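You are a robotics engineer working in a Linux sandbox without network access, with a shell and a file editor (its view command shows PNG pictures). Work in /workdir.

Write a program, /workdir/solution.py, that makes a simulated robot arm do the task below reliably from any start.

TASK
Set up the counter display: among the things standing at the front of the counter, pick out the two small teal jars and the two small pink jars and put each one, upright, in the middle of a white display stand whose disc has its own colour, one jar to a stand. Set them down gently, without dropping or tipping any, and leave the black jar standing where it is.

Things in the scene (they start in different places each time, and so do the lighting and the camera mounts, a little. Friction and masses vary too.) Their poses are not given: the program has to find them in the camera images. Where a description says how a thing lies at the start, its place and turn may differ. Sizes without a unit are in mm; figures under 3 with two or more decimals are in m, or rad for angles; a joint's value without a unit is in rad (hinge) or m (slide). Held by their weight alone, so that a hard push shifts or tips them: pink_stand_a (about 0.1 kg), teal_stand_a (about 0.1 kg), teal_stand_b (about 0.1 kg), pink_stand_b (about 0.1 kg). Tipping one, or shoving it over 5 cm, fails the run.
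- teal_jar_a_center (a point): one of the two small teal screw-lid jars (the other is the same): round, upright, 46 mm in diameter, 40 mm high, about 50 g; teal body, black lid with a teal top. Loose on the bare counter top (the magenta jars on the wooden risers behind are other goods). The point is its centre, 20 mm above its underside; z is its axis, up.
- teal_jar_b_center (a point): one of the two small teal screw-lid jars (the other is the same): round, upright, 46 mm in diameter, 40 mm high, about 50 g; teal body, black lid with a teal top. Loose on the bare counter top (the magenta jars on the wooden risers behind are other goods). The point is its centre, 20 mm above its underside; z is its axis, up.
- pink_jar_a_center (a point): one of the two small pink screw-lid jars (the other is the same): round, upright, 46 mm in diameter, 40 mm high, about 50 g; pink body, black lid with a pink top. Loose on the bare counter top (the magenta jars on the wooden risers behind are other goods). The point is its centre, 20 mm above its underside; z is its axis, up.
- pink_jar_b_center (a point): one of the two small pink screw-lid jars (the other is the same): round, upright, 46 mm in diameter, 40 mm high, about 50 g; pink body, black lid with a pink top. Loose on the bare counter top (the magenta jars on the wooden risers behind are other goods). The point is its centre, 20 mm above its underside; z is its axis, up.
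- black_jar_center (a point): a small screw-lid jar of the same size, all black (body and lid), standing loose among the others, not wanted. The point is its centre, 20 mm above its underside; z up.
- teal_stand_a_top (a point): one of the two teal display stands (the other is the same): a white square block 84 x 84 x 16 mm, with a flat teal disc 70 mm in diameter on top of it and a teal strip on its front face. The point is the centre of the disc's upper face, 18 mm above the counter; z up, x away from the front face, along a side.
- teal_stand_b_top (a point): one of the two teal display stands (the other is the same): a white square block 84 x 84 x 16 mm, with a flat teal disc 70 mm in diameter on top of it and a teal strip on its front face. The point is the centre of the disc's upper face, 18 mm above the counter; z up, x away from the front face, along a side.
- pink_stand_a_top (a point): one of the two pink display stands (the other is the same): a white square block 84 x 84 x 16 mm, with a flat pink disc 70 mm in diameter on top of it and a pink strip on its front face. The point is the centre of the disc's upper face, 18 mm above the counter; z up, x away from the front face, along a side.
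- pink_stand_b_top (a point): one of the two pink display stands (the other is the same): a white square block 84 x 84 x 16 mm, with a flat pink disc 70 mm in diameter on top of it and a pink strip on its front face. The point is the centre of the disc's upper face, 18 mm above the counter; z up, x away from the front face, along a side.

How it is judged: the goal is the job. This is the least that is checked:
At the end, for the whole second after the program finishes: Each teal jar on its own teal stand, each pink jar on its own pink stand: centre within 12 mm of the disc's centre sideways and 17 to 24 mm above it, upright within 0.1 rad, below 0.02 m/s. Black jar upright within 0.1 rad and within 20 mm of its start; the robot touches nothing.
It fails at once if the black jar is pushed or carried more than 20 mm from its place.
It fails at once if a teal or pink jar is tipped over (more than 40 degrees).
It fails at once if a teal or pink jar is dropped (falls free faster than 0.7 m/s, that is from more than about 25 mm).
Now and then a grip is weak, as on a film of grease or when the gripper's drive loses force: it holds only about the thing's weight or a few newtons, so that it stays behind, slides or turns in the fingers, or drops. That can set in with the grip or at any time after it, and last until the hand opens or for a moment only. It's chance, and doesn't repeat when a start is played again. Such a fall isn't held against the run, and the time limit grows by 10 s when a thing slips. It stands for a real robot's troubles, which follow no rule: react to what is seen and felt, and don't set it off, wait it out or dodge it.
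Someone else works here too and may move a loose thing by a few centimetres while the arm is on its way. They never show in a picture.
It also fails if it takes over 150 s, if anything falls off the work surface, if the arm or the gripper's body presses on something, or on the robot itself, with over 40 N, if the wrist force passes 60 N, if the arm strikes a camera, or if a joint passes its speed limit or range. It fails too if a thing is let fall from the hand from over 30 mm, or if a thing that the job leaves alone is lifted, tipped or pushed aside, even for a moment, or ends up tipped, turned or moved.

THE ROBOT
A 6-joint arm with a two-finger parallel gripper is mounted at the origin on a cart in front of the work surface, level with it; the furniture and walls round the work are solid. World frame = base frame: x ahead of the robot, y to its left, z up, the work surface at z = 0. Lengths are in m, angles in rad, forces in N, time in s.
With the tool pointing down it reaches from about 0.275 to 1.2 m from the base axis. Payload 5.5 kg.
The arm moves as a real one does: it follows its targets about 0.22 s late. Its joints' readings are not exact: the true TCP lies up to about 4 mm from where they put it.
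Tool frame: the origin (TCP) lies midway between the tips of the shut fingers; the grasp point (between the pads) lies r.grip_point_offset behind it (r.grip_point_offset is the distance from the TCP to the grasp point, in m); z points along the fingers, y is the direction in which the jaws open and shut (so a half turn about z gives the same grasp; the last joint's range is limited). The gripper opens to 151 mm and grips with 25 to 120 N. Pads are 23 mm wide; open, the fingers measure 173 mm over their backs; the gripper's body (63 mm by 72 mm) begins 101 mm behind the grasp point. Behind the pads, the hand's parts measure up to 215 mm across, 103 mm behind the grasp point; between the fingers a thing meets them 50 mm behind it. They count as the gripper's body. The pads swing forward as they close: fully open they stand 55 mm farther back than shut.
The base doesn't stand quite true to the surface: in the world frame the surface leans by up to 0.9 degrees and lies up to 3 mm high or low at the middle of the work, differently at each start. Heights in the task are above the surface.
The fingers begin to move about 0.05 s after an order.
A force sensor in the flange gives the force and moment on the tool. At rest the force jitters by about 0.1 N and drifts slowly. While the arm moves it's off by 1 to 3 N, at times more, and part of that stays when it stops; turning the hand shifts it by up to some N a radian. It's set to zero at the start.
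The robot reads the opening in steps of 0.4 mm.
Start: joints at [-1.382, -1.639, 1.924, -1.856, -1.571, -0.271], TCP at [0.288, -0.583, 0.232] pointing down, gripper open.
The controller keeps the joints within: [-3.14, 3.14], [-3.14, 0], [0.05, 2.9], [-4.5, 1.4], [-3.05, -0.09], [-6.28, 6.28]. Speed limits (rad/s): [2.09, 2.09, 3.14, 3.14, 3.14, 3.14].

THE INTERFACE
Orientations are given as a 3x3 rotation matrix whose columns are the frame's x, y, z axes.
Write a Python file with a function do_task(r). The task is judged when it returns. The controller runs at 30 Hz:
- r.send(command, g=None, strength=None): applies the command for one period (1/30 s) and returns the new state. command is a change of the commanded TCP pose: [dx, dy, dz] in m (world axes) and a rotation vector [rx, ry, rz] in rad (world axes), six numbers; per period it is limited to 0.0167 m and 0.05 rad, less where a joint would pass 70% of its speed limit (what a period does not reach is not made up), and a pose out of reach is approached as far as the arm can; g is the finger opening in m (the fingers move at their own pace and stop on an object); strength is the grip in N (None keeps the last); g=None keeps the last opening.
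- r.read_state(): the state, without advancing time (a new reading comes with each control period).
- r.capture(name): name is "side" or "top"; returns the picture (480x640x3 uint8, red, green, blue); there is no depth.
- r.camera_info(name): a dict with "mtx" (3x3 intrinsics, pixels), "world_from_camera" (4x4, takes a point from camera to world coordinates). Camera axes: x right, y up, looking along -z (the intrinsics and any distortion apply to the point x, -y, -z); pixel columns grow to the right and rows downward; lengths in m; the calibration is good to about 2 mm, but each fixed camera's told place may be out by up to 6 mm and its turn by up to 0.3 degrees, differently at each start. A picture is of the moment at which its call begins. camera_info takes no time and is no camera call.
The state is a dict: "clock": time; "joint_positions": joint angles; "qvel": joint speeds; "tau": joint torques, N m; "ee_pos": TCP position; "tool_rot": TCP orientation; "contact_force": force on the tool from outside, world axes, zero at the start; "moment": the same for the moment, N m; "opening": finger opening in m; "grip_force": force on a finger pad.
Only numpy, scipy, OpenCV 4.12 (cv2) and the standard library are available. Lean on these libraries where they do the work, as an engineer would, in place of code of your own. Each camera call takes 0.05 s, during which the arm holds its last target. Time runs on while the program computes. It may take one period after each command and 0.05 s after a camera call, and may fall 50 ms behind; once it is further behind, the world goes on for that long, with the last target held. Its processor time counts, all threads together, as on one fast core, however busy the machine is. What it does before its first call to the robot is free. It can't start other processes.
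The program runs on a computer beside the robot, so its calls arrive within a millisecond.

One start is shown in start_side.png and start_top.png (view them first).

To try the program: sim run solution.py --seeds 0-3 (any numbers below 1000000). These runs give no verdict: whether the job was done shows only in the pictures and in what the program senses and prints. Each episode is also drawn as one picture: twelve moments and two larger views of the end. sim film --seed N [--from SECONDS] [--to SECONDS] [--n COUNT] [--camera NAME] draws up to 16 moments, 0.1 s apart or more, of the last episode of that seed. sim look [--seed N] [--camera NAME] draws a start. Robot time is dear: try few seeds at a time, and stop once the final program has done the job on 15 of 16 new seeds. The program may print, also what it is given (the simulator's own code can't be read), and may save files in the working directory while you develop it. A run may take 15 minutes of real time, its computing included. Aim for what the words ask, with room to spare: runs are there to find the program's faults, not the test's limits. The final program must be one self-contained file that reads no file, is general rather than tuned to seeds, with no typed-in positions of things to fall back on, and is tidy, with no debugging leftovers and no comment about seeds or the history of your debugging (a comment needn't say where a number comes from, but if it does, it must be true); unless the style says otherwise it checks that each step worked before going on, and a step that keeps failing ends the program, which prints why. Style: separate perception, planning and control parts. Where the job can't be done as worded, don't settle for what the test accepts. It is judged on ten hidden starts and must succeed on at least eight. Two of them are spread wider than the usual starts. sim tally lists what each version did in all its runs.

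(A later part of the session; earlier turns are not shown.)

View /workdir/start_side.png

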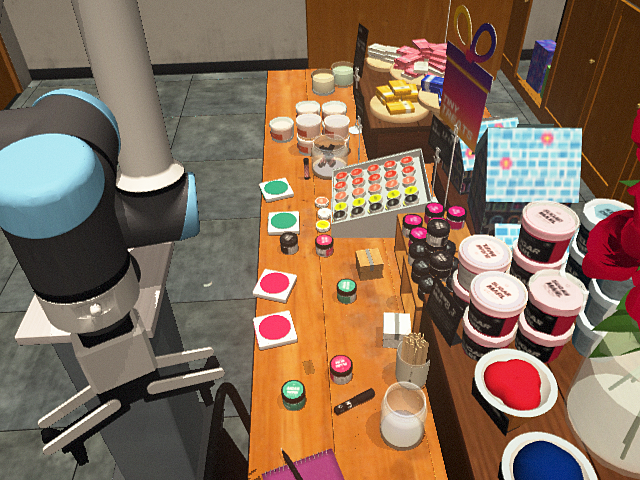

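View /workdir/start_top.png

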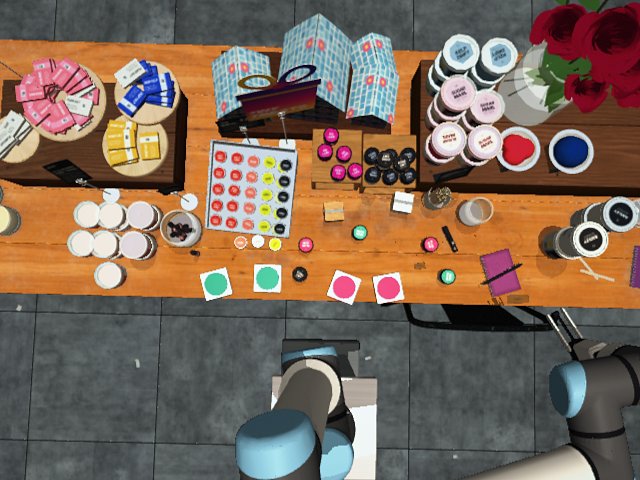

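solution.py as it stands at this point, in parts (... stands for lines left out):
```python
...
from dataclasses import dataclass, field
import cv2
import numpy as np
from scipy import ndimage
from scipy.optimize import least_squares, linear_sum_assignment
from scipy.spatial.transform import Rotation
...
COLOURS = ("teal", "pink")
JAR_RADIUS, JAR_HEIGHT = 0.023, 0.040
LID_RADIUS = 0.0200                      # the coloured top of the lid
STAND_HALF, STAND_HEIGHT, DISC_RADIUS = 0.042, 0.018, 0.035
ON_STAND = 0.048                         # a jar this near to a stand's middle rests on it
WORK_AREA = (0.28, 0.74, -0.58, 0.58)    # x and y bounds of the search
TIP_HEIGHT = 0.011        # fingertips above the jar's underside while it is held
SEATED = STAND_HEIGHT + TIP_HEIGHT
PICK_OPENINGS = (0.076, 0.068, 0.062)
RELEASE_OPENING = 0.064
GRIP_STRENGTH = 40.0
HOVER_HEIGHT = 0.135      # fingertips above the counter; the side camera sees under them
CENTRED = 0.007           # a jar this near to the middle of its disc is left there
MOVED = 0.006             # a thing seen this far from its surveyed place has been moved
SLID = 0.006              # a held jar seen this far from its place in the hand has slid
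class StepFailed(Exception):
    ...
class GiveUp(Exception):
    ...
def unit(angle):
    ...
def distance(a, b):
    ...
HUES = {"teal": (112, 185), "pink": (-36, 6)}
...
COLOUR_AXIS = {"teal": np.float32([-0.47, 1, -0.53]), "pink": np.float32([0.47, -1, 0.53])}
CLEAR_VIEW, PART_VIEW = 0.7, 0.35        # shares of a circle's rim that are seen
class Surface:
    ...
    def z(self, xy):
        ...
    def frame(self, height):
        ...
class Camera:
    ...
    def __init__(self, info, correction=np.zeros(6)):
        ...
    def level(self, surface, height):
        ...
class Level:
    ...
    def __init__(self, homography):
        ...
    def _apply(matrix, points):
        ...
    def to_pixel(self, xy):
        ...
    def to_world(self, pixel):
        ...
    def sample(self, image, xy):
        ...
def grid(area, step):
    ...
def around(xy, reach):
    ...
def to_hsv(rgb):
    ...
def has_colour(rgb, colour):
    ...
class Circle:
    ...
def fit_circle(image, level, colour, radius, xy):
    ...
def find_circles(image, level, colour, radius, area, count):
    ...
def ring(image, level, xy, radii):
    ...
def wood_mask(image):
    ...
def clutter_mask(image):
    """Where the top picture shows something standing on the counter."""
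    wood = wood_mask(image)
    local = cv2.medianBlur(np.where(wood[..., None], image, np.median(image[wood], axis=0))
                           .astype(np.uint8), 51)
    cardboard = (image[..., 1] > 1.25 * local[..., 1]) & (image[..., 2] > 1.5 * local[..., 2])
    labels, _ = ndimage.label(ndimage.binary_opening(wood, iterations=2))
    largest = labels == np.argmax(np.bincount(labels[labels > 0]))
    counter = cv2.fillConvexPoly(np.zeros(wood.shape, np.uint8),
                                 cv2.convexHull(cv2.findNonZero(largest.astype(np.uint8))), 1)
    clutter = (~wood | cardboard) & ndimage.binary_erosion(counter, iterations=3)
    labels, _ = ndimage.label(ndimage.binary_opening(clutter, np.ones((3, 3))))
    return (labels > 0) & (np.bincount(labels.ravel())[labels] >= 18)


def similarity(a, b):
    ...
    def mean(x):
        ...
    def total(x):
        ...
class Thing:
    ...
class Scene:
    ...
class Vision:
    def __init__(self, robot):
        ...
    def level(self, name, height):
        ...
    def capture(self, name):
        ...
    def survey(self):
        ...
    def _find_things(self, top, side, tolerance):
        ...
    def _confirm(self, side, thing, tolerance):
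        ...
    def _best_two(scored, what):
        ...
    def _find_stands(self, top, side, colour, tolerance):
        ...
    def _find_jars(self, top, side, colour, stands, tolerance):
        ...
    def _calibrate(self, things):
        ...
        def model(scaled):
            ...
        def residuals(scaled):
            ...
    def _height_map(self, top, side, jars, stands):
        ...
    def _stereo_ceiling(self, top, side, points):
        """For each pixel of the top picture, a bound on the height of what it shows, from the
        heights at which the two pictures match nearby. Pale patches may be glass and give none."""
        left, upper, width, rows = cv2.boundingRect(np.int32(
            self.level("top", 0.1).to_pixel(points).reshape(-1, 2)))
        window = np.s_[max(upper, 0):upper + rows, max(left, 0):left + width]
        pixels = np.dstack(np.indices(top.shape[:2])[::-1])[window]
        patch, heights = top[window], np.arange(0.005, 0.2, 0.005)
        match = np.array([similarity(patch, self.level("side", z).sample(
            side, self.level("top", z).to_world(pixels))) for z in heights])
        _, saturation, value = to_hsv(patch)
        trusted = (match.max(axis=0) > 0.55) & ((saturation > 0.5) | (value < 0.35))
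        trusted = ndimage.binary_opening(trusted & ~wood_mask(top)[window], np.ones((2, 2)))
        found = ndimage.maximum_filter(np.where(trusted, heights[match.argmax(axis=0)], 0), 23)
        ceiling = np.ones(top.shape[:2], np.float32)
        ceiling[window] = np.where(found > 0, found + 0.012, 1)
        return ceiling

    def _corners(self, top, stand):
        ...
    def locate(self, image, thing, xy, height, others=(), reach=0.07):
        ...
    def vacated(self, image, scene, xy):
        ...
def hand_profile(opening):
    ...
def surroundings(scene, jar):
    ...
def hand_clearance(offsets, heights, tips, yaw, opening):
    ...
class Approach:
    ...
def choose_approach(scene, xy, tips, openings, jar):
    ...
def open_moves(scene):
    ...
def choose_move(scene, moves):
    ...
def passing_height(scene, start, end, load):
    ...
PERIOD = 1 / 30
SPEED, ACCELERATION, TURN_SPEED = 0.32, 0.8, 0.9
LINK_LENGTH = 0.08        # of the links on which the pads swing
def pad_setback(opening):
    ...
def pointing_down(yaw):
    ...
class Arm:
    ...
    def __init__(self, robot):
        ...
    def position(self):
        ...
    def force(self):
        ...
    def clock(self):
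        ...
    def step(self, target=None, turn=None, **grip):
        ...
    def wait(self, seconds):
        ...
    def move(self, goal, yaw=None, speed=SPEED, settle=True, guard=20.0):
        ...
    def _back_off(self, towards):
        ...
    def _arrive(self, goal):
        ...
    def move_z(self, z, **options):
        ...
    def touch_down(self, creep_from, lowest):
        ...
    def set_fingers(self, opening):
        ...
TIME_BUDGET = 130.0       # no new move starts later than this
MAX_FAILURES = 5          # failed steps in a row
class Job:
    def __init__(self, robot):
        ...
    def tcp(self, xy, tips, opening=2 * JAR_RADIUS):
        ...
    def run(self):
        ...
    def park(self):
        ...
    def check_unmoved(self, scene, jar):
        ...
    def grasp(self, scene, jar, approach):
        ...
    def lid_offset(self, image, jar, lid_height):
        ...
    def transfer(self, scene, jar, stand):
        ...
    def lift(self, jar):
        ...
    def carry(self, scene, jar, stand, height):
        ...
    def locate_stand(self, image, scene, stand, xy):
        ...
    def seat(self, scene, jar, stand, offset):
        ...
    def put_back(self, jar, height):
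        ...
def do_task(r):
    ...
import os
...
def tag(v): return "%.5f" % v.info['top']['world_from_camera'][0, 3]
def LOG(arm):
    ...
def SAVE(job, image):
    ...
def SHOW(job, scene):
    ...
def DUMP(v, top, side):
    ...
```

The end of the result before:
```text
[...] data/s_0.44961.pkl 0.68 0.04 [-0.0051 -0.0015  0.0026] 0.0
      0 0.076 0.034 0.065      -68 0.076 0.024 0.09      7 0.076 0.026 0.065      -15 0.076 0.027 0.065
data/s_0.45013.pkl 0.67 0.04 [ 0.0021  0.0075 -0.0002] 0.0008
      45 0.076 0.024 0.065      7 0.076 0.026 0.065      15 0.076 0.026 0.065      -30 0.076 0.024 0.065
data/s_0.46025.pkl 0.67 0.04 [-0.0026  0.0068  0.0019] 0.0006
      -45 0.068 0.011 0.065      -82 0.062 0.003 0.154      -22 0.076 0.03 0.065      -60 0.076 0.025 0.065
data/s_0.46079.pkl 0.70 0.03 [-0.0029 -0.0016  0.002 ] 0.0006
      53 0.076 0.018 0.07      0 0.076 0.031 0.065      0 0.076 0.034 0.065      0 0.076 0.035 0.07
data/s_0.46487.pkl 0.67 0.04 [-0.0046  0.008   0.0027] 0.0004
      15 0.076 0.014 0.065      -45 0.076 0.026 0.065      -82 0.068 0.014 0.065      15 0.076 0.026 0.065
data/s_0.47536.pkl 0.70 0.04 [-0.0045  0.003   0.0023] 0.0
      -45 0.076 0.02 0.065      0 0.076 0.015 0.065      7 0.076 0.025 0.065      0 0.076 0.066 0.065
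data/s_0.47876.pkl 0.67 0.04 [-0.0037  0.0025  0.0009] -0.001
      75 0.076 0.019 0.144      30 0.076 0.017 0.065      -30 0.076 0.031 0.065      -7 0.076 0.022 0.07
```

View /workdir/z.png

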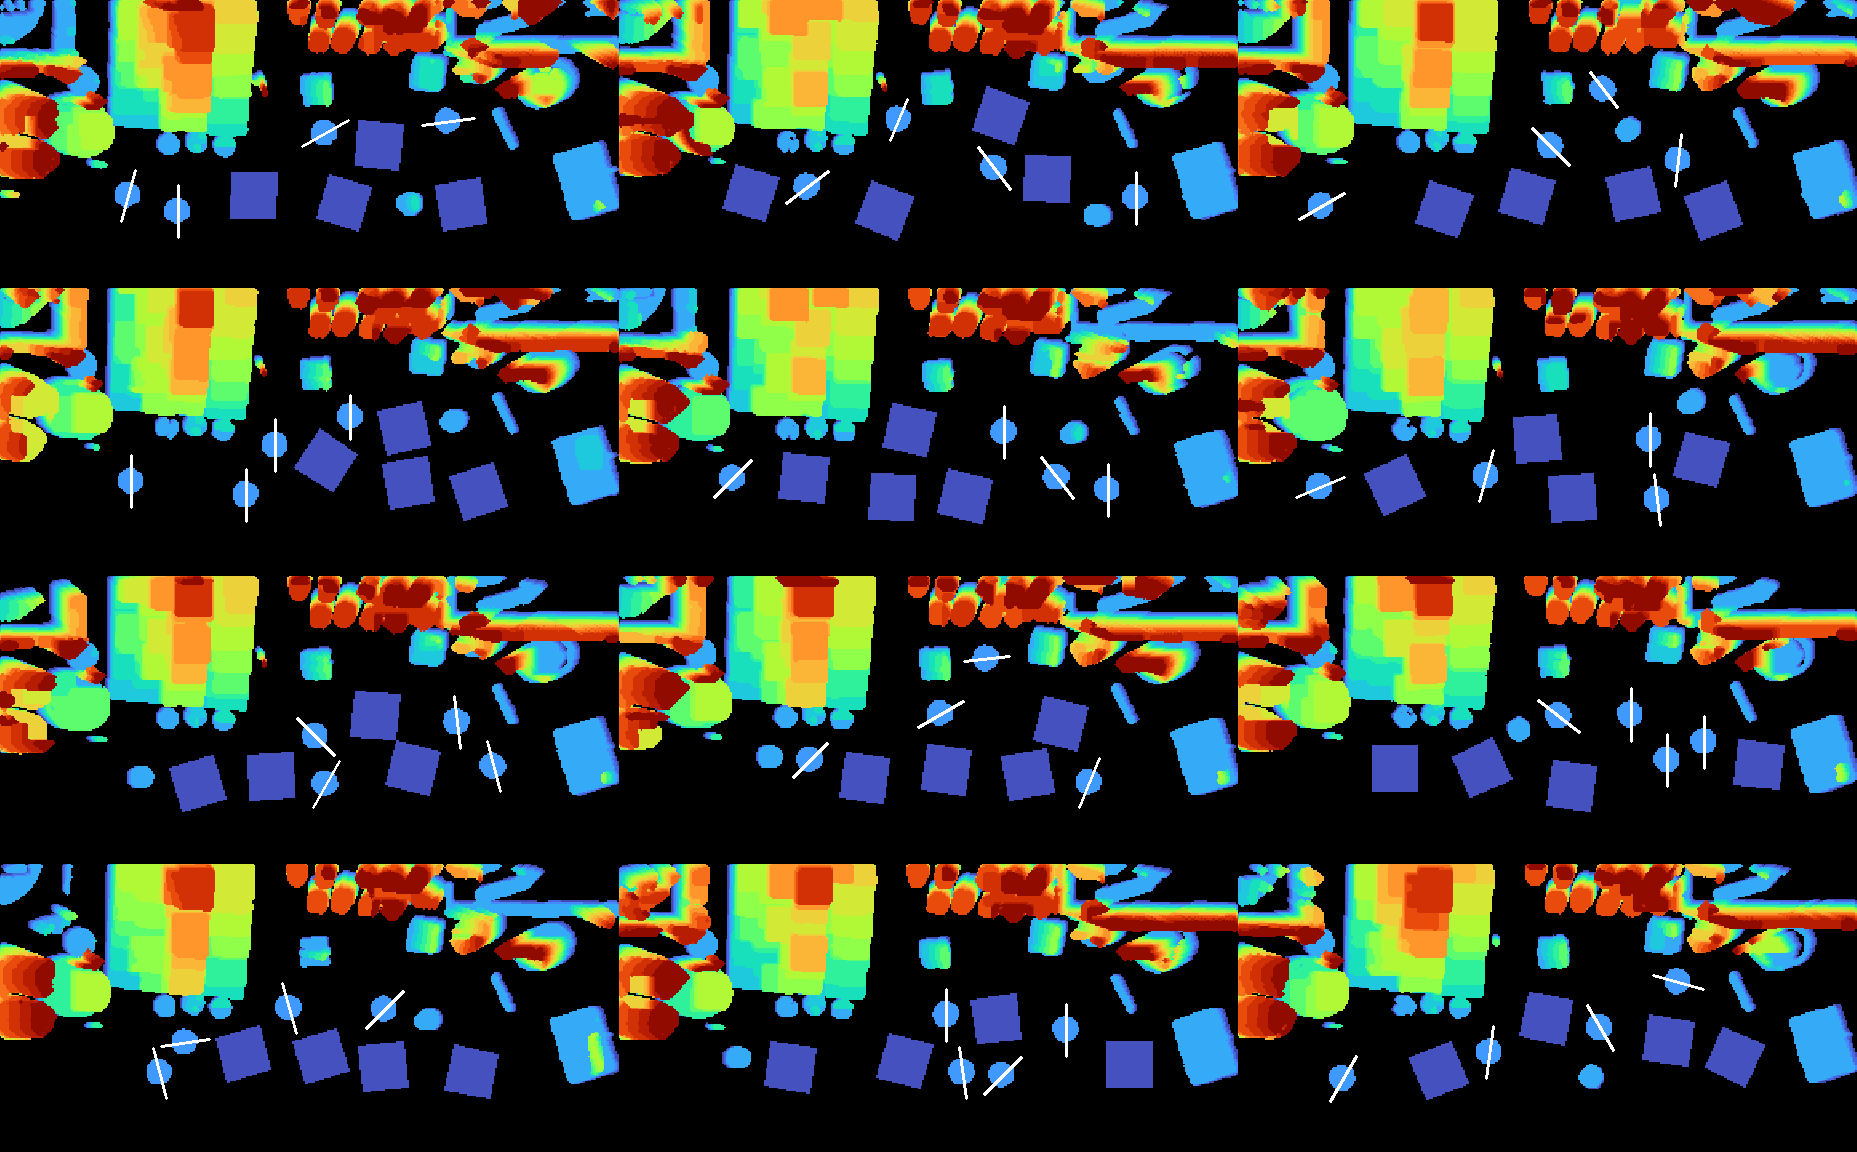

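```bash
cd /workdir; cat > edlib.py <<'E'
s=open('solution.py').read()
def rep(a,b,new):
    global s
    i=s.index(a); j=s.index(b,i); s=s[:i]+new+s[j:]
def sub(a,b):
    global s
    assert s.count(a)==1,(s.count(a),a); s=s.replace(a,b)
def save(): open('solution.py','w').write(s)
E
python3 - <<'E'
from edlib import *
sub('''    labels, _ = ndimage.label(ndimage.binary_opening(wood,''','''    cardboard &= ndimage.binary_opening(ndimage.binary_closing(cardboard, np.ones((5, 5))), np.ones((9, 9)))
    labels, _ = ndimage.label(ndimage.binary_opening(wood,''')
sub('''        _, saturation, value = to_hsv(patch)
        trusted = (match.max(axis=0) > 0.55) & ((saturation > 0.5) | (value < 0.35))
        trusted = ndimage.binary_opening(trusted & ~wood_mask(top)[window], np.ones((2, 2)))
''','''        hue, saturation, value = to_hsv(patch)
        opaque = ((saturation > 0.5) & ((hue < 12) | (hue > 48))) | (value < 0.22)
        trusted = ndimage.binary_opening(opaque & (match.max(axis=0) > 0.55), np.ones((2, 2)))
''')
sub("Pale patches may be glass and give none.","Pale or brown patches may be glass: no bound.")
save()
E
python3 dev2.py | grep -v -e '\[(' -e pkl; cp z.png z2.png
python3 - <<'E'
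import numpy as np,cv2,pickle,solution as S
d=pickle.load(open('/workdir/data/s_0.46079.pkl','rb'))
class R:
    def camera_info(s,n): return d[n][0]
    def capture(s,n): return d[n][1][0]
v=S.Vision(R()); v.survey()
im=cv2.imread('log/0.46079_006.8.bmp'); k=8
im=cv2.resize(im,None,fx=k,fy=k,interpolation=cv2.INTER_CUBIC)
tip=.0083+S.pad_setback(.076)
for h in np.arange(0,.13,.01):
  for dx in np.arange(-.08,.081,.01):
    p=v.cameras['side'].matrix@[.5593+dx,-.1563,tip+h,1]; p=(p[:2]/p[2]+.5)*k
    cv2.circle(im,(int(p[0]),int(p[1])),2,(0,255,255) if round(h*100)%5 else (255,255,0),-1)
cv2.imwrite('z.png',im[220*k:330*k,290*k:400*k])
E
sim run solution.py --seeds 0-2
```

View /workdir/z.png

```text
      -15 0.076 0.029 0.09      -60 0.076 0.016 0.065      0 0.076 0.036 0.065      75 0.076 0.015 0.144
      0 0.076 0.023 0.07      0 0.076 0.023 0.12      -53 0.076 0.013 0.065      38 0.076 0.016 0.065
      -7 0.076 0.022 0.065      -60 0.076 0.025 0.065      38 0.062 0.004 0.144      45 0.076 0.029 0.065
      0 0.076 0.034 0.065      0 0.062 0.01 0.065      0 0.076 0.035 0.065      0 0.076 0.025 0.065
      0 0.076 0.043 0.065      38 0.076 0.03 0.065      0 0.076 0.034 0.065      -45 0.076 0.027 0.09
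      0 0.076 0.034 0.065      -68 0.076 0.024 0.09      7 0.076 0.026 0.065      -15 0.076 0.027 0.065
      45 0.076 0.024 0.065      7 0.076 0.026 0.065      15 0.076 0.026 0.065      -30 0.076 0.024 0.065
      -45 0.068 0.011 0.065      -82 0.062 0.003 0.154      -22 0.076 0.03 0.065      -60 0.076 0.027 0.065
      53 0.076 0.018 0.07      0 0.076 0.031 0.065      0 0.076 0.034 0.065      0 0.076 0.035 0.07
      15 0.076 0.014 0.065      -45 0.076 0.026 0.065      -82 0.068 0.014 0.065      15 0.076 0.026 0.065
      -45 0.076 0.02 0.065      0 0.076 0.015 0.065      7 0.076 0.025 0.065      0 0.076 0.066 0.065
      75 0.076 0.019 0.144      30 0.076 0.017 0.065      -30 0.076 0.031 0.065      -7 0.076 0.022 0.07
seed 0: ran (93.79 s, 4.24 s of it while the program computed)
  peaks (forces smoothed over 0.04 s; joint_speed as a share of its limit): {'wrist_N': 11.82, 'joint_speed': 0.41}
  printed:
    SURVEY 0.46025 0.9 [-0.0026  0.0069  0.0019] [109.2, 186.7, 114.1, 107.9]
    PLAN pink [ 0.4321 -0.3017] [ 0.445  -0.1883] Approach(yaw=np.float64(-0.39269908169872414), opening=0.076, merit=np.float64(0.02171460183660255))
    CHECK 3.0 [0.0011 0.0001]
    CHECK 4.3 [0.0011 0.0001]
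    CHECK 5.8 [0.001 0.   ]
    GRIP 0.044178 41.48260989844857 [ 6.7989 -4.6942  4.2148]
    HELD 6.2 [-0.0018  0.0009] 41.5
    HELD 7.1 [-0.0016  0.0004] 41.2
    CARRY 0.065 0.0
    STAND [ 0.0001 -0.0009]
    HELD 9.0 [-0.0009 -0.0003] 41.2
    TOUCH 0.0006054012061965375 [ 3.979  -1.8204  2.1358]
    STAND [ 0.0001 -0.0007]
    HELD 11.7 [-0.001   0.0007] 41.4
    SURVEY 0.46025 15.7 [-0.0026  0.0069  0.0019] [109.2, 186.7, 0.3, 107.9]
    PLAN pink [ 0.5609 -0.0233] [0.4385 0.1177] Approach(yaw=np.float64(-1.0471975511965976), opening=0.076, merit=np.float64(0.020405604897606802))
    CHECK 18.8 [-0.0002  0.0001]
    CHECK 20.0 [-0.0008  0.0004]
    CHECK 21.5 [-0.0005  0.0002]
    GRIP 0.044178 41.205706391483545 [  8.4904 -10.5706   4.2898]
    HELD 21.9 [-0.0015  0.0023] 41.2
    HELD 22.8 [-0.0015  0.0018] 41.0
    CARRY 0.065 0.0
    STAND [ 0.0005 -0.001 ]
    HELD 25.4 [-0.0008  0.0024] 41.0
    TOUCH 0.00029014232063601444 [ 4.0212 -1.6035  1.9688]
    STAND [ 0.0008 -0.0009]
    HELD 28.2 [-0.0011  0.0031] 41.2
    SURVEY 0.46025 33.1 [-0.0026  0.0069  0.0019] [109.3, 186.7, 0.4, 1.2]
    PLAN teal [0.4741 0.2211] [ 0.4538 -0.0356] Approach(yaw=np.float64(-0.7853981633974483), opening=0.068, merit=np.float64(0.012745752626173135))
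    CHECK 36.7 [-0.0003 -0.0001]
    CHECK 38.0 [-0.0006  0.0001]
    CHECK 39.5 [-0.0003 -0.0001]
    GRIP 0.044178 41.209599879803136 [ 8.0277 -8.3221  5.305 ]
    HELD 39.9 [-0.0019  0.0016] 41.2
    HELD 40.7 [-0.0018  0.0004] 40.9
    CARRY 0.08299999999999999 0.0
    STAND [-0.0002 -0.0015]
    HELD 43.5 [-0.001   0.0021] 40.9
    TOUCH 3.2946693782499176e-05 [ 3.8974 -1.8578  1.7465]
    STAND [-0.     -0.0012]
    HELD 46.6 [-0.0011  0.002 ] 41.2
    SURVEY 0.46025 51.0 [-0.0026  0.0069  0.0019] [0.3, 186.7, 1.1, 0.5]
    PLAN teal [ 0.6642 -0.1093] [ 0.5406 -0.2492] Approach(yaw=np.float64(-1.4398966328953218), opening=0.062, merit=np.float64(0.0012677255058787637))
    CHECK 54.0 [-0.0005  0.0002]
    CHECK 55.4 [-0.0088 -0.0365]
    55.4 s: the teal jar has been moved
    SURVEY 0.46025 59.5 [-0.0026  0.0069  0.0019] [0.3, 186.7, 1.2, 0.4]
    PLAN teal [ 0.6642 -0.1093] [ 0.5406 -0.2492] Approach(yaw=np.float64(-1.4398966328953218), opening=0.062, merit=np.float64(0.0012712116945191461))
    CHECK 62.4 [-0.0005  0.0001]
    CHECK 63.8 [-0.0088 -0.0365]
    63.8 s: the teal jar has been moved
    SURVEY 0.46025 67.9 [-0.0026  0.0069  0.0019] [186.7, 0.3, 0.4, 1.1]
    PLAN teal [ 0.6642 -0.1093] [ 0.5406 -0.2492] Approach(yaw=np.float64(-1.4398966328953218), opening=0.062, merit=np.float64(0.0012788023718203543))
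    CHECK 70.8 [-0.0006  0.0001]
    CHECK 72.1 [-0.0088 -0.0366]
    72.1 s: the teal jar has been moved
    SURVEY 0.46025 76.3 [-0.0026  0.0069  0.0019] [186.7, 0.3, 0.4, 1.3]
    PLAN teal [ 0.6642 -0.1093] [ 0.5406 -0.2493] Approach(yaw=np.float64(-1.4398966328953218), opening=0.062, merit=np.float64(0.0012678837668826924))
    CHECK 79.2 [-0.0005  0.0002]
    CHECK 80.5 [-0.0088 -0.0364]
    80.5 s: the teal jar has been moved
    SURVEY 0.46025 84.7 [-0.0026  0.0069  0.0019] [0.3, 186.8, 0.3, 1.1]
    PLAN teal [ 0.6643 -0.1093] [ 0.5406 -0.2493] Approach(yaw=np.float64(-1.4398966328953218), opening=0.062, merit=np.float64(0.0012576474262390252))
    CHECK 87.5 [-0.0005  0.0001]
    CHECK 88.9 [-0.0087 -0.0366]
    88.9 s: the teal jar has been moved
    Stopped: 5 tries in a row failed
seed 1: ran (75.97 s, 2.78 s of it while the program computed)
  peaks (forces smoothed over 0.04 s; joint_speed as a share of its limit): {'wrist_N': 12.94, 'joint_speed': 0.44}
  printed:
    SURVEY 0.47876 0.9 [-0.003   0.0024  0.0006] [113.0, 100.9, 100.1, 182.5]
    PLAN pink [0.4166 0.3832] [0.5287 0.0005] Approach(yaw=np.float64(-0.5235987755982988), opening=0.076, merit=np.float64(0.0214528024488034))
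    CHECK 5.0 [-0.0004 -0.0001]
    CHECK 6.2 [-0.     -0.0002]
    CHECK 7.7 [-0.0001 -0.0003]
    GRIP 0.044178 41.14054110366851 [-5.5569 -0.4161  5.4525]
    HELD 8.2 [-0.0032  0.0011] 41.1
    HELD 9.0 [-0.0033 -0.0001] 41.0
    CARRY 0.065 0.0
    STAND [0.0007 0.0005]
    HELD 12.2 [-0.0026  0.0017] 41.0
    TOUCH 0.0005513966698136551 [-2.4275 -0.7183  2.5198]
    STAND [0.0008 0.0009]
    HELD 15.0 [-0.0026  0.0025] 41.3
    SURVEY 0.47876 19.6 [-0.003   0.0024  0.0006] [113.0, 100.7, 3.9, 100.1]
    PLAN pink [0.4663 0.1079] [ 0.4558 -0.3523] Approach(yaw=np.float64(-0.1308996938995747), opening=0.076, merit=np.float64(0.02142387282478955))
    CHECK 22.9 [-0.     -0.0005]
    CHECK 24.1 [0.0002 0.    ]
    CHECK 25.6 [ 0.0001 -0.0001]
    GRIP 0.044178 40.385826202109456 [-2.8519 -0.8781  6.0144]
    HELD 26.1 [-0.003   0.0003] 40.4
    HELD 26.9 [-0.0033 -0.0005] 41.0
    CARRY 0.08299999999999999 0.0
    STAND [-0.0006  0.0008]
    HELD 30.5 [-0.002   0.0009] 41.0
    TOUCH 0.0021654003504002206 [-2.6884 -1.4394  2.8822]
    STAND [-0.0004  0.0012]
    HELD 33.3 [-0.0024  0.0027] 41.3
    SURVEY 0.47876 36.9 [-0.003   0.0024  0.0006] [113.0, 100.7, 4.5, 3.9]
    PLAN teal [ 0.512 -0.099] [0.4299 0.2011] Approach(yaw=np.float64(0.5235987755982988), opening=0.076, merit=np.float64(0.019022890595022483))
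    CHECK 39.5 [ 0.0001 -0.0001]
    CHECK 40.8 [ 0.0001 -0.0001]
    CHECK 42.4 [ 0.0001 -0.0002]
    GRIP 0.044178 41.08136604074389 [0.6329 0.9182 5.1247]
    HELD 42.8 [ 0.     -0.0004] 41.1
    HELD 43.6 [ 0.     -0.0014] 41.0
    CARRY 0.08299999999999999 0.0
    STAND [0.0001 0.0004]
    HELD 46.6 [-0.0025 -0.0026] 41.0
    TOUCH 0.00023938065186821997 [-1.8968 -1.0861  2.5144]
    STAND [0.0003 0.0009]
    HELD 49.6 [-0.0026 -0.002 ] 41.3
    SURVEY 0.47876 54.8 [-0.003   0.0024  0.0006] [2.3, 113.0, 4.5, 3.9]
    PLAN teal [ 0.5983 -0.2454] [ 0.4865 -0.229 ] Approach(yaw=np.float64(1.3089969389957472), opening=0.076, merit=np.float64(0.01800156412503299))
    CHECK 57.2 [ 0.0004 -0.0006]
    CHECK 58.5 [ 0.0004 -0.0006]
    CHECK 60.0 [ 0.0007 -0.0006]
    GRIP 0.044178 41.52981020975858 [3.365  4.7985 4.2022]
    HELD 60.5 [0.0019 0.0026] 41.5
    HELD 61.3 [0.0018 0.0018] 41.1
    CARRY 0.14400000000000004 0.0
    STAND [-0.     -0.0001]
    HELD 64.7 [-0.0019 -0.0007] 41.2
    TOUCH 0.0014848041933328213 [-1.8111 -1.1968  2.9294]
    STAND [-0.0001  0.0002]
    HELD 68.2 [-0.0023  0.0009] 41.4
    TOUCH 0.0014725727771701565 [-2.1778 -1.3141  1.9249]
    STAND [0.0001 0.0001]
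    HELD 70.7 [-0.0025  0.0009] 41.3
    SURVEY 0.47876 74.7 [-0.003   0.0024  0.0006] [1.2, 2.4, 4.4, 3.9]
    Done: all four jars stand within 4.4 mm of the middle of their discs
seed 2: ran (78.56 s, 3.31 s of it while the program computed)
  peaks (forces smoothed over 0.04 s; joint_speed as a share of its limit): {'wrist_N': 12.62, 'joint_speed': 0.41}; upsets: ['teal_jar_a was moved 19 mm at 3.9 s']
  printed:
    SURVEY 0.44175 0.9 [ 0.0036  0.0098 -0.0012] [368.5, 93.8, 164.4, 100.8]
    PLAN teal [0.4568 0.3335] [ 0.4527 -0.1873] Approach(yaw=np.float64(0.0), opening=0.076, merit=np.float64(0.0225))
    CHECK 4.8 [ 0.0161 -0.0091]
    4.8 s: the teal jar has been moved
    SURVEY 0.44175 9.7 [ 0.0036  0.0098 -0.0012] [358.3, 94.1, 164.4, 101.1]
    PLAN pink [0.4309 0.1185] [ 0.4356 -0.3188] Approach(yaw=np.float64(0.0), opening=0.076, merit=np.float64(0.0225))
    CHECK 12.9 [0.0001 0.0002]
    CHECK 14.2 [0.0001 0.0002]
    CHECK 15.7 [0.0001 0.0002]
    GRIP 0.044178 41.15303624726948 [-0.9607 -0.8352  5.4839]
    HELD 16.2 [0.002  0.0003] 41.2
    HELD 17.1 [ 0.0023 -0.0007] 41.0
    CARRY 0.065 0.0
    STAND [ 0.0006 -0.0002]
    HELD 20.4 [0.0036 0.0012] 41.0
    TOUCH 0.00032289823701642587 [-0.8568 -1.6459  2.9046]
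    STAND [0.0007 0.0001]
    HELD 23.1 [0.0034 0.0019] 41.2
    SURVEY 0.44175 26.7 [ 0.0036  0.0098 -0.0012] [358.1, 93.6, 3.0, 100.7]
    PLAN pink [0.5241 0.0632] [ 0.4946 -0.033 ] Approach(yaw=np.float64(0.0), opening=0.076, merit=np.float64(0.0225))
    CHECK 29.8 [-0.0002  0.0008]
    CHECK 31.1 [-0.0002  0.0008]
    CHECK 32.7 [-0.0002  0.0007]
    GRIP 0.044178 41.29331135936809 [-1.0758 -1.3394  5.1412]
    HELD 33.1 [0.0019 0.0006] 41.3
    HELD 33.9 [ 0.0019 -0.0004] 41.0
    CARRY 0.065 0.0
    STAND [-0.0004 -0.0011]
    HELD 35.8 [ 0.0019 -0.0001] 41.0
    TOUCH 0.0004090316224597476 [-0.223  -1.3424  1.2156]
    STAND [-0.0003 -0.0006]
    HELD 38.4 [0.0022 0.0008] 41.1
    SURVEY 0.44175 43.0 [ 0.0036  0.0098 -0.0012] [358.0, 94.0, 0.3, 3.0]
    PLAN teal [0.4734 0.3244] [ 0.4528 -0.1874] Approach(yaw=np.float64(0.1308996938995747), opening=0.076, merit=np.float64(0.02223820061220085))
    CHECK 46.9 [-0.0004  0.    ]
    CHECK 48.1 [-0.0004 -0.    ]
    CHECK 49.6 [-0.0003  0.    ]
    GRIP 0.044178 41.36926152816159 [-0.036  -1.0104  4.6624]
    HELD 50.0 [0.002  0.0006] 41.4
    HELD 50.9 [ 0.0019 -0.001 ] 41.0
    CARRY 0.08299999999999999 0.0
    STAND [ 0.0003 -0.0012]
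    HELD 54.6 [0.003  0.0012] 41.0
    TOUCH 6.81847113618711e-05 [-0.6393 -1.3713  2.1935]
    STAND [ 0.0005 -0.0003]
    HELD 57.6 [0.0031 0.0018] 41.3
    SURVEY 0.44175 61.7 [ 0.0036  0.0098 -0.0012] [2.3, 94.0, 0.1, 3.1]
    PLAN teal [ 0.5771 -0.0772] [ 0.5547 -0.1795] Approach(yaw=np.float64(0.1308996938995747), opening=0.062, merit=np.float64(0.010191657146832955))
    CHECK 64.5 [-0.0001  0.0002]
    CHECK 65.7 [-0.0002  0.0003]
    CHECK 67.3 [-0.0001  0.0003]
    GRIP 0.044178 41.4234288627631 [-1.2332 -0.5147  5.0292]
    HELD 67.7 [0.0022 0.0009] 41.4
    HELD 68.5 [ 0.0021 -0.0001] 41.0
    CARRY 0.065 0.0
    STAND [-0.0003 -0.0002]
    HELD 70.4 [0.0021 0.0001] 41.0
    TOUCH 0.00046159937097920226 [-0.6956 -1.153   2.2466]
    STAND [-0.0002  0.0001]
    HELD 73.1 [0.0023 0.001 ] 41.2
    SURVEY 0.44175 77.3 [ 0.0036  0.0098 -0.0012] [2.3, 1.1, 0.3, 3.0]
    Done: all four jars stand within 3.0 mm of the middle of their discs
seed 0 drawn, picture: /workdir/pics/film_17_0.png
seed 1 drawn, picture: /workdir/pics/film_17_1.png
seed 2 drawn, picture: /workdir/pics/film_17_2.png
3 run
```

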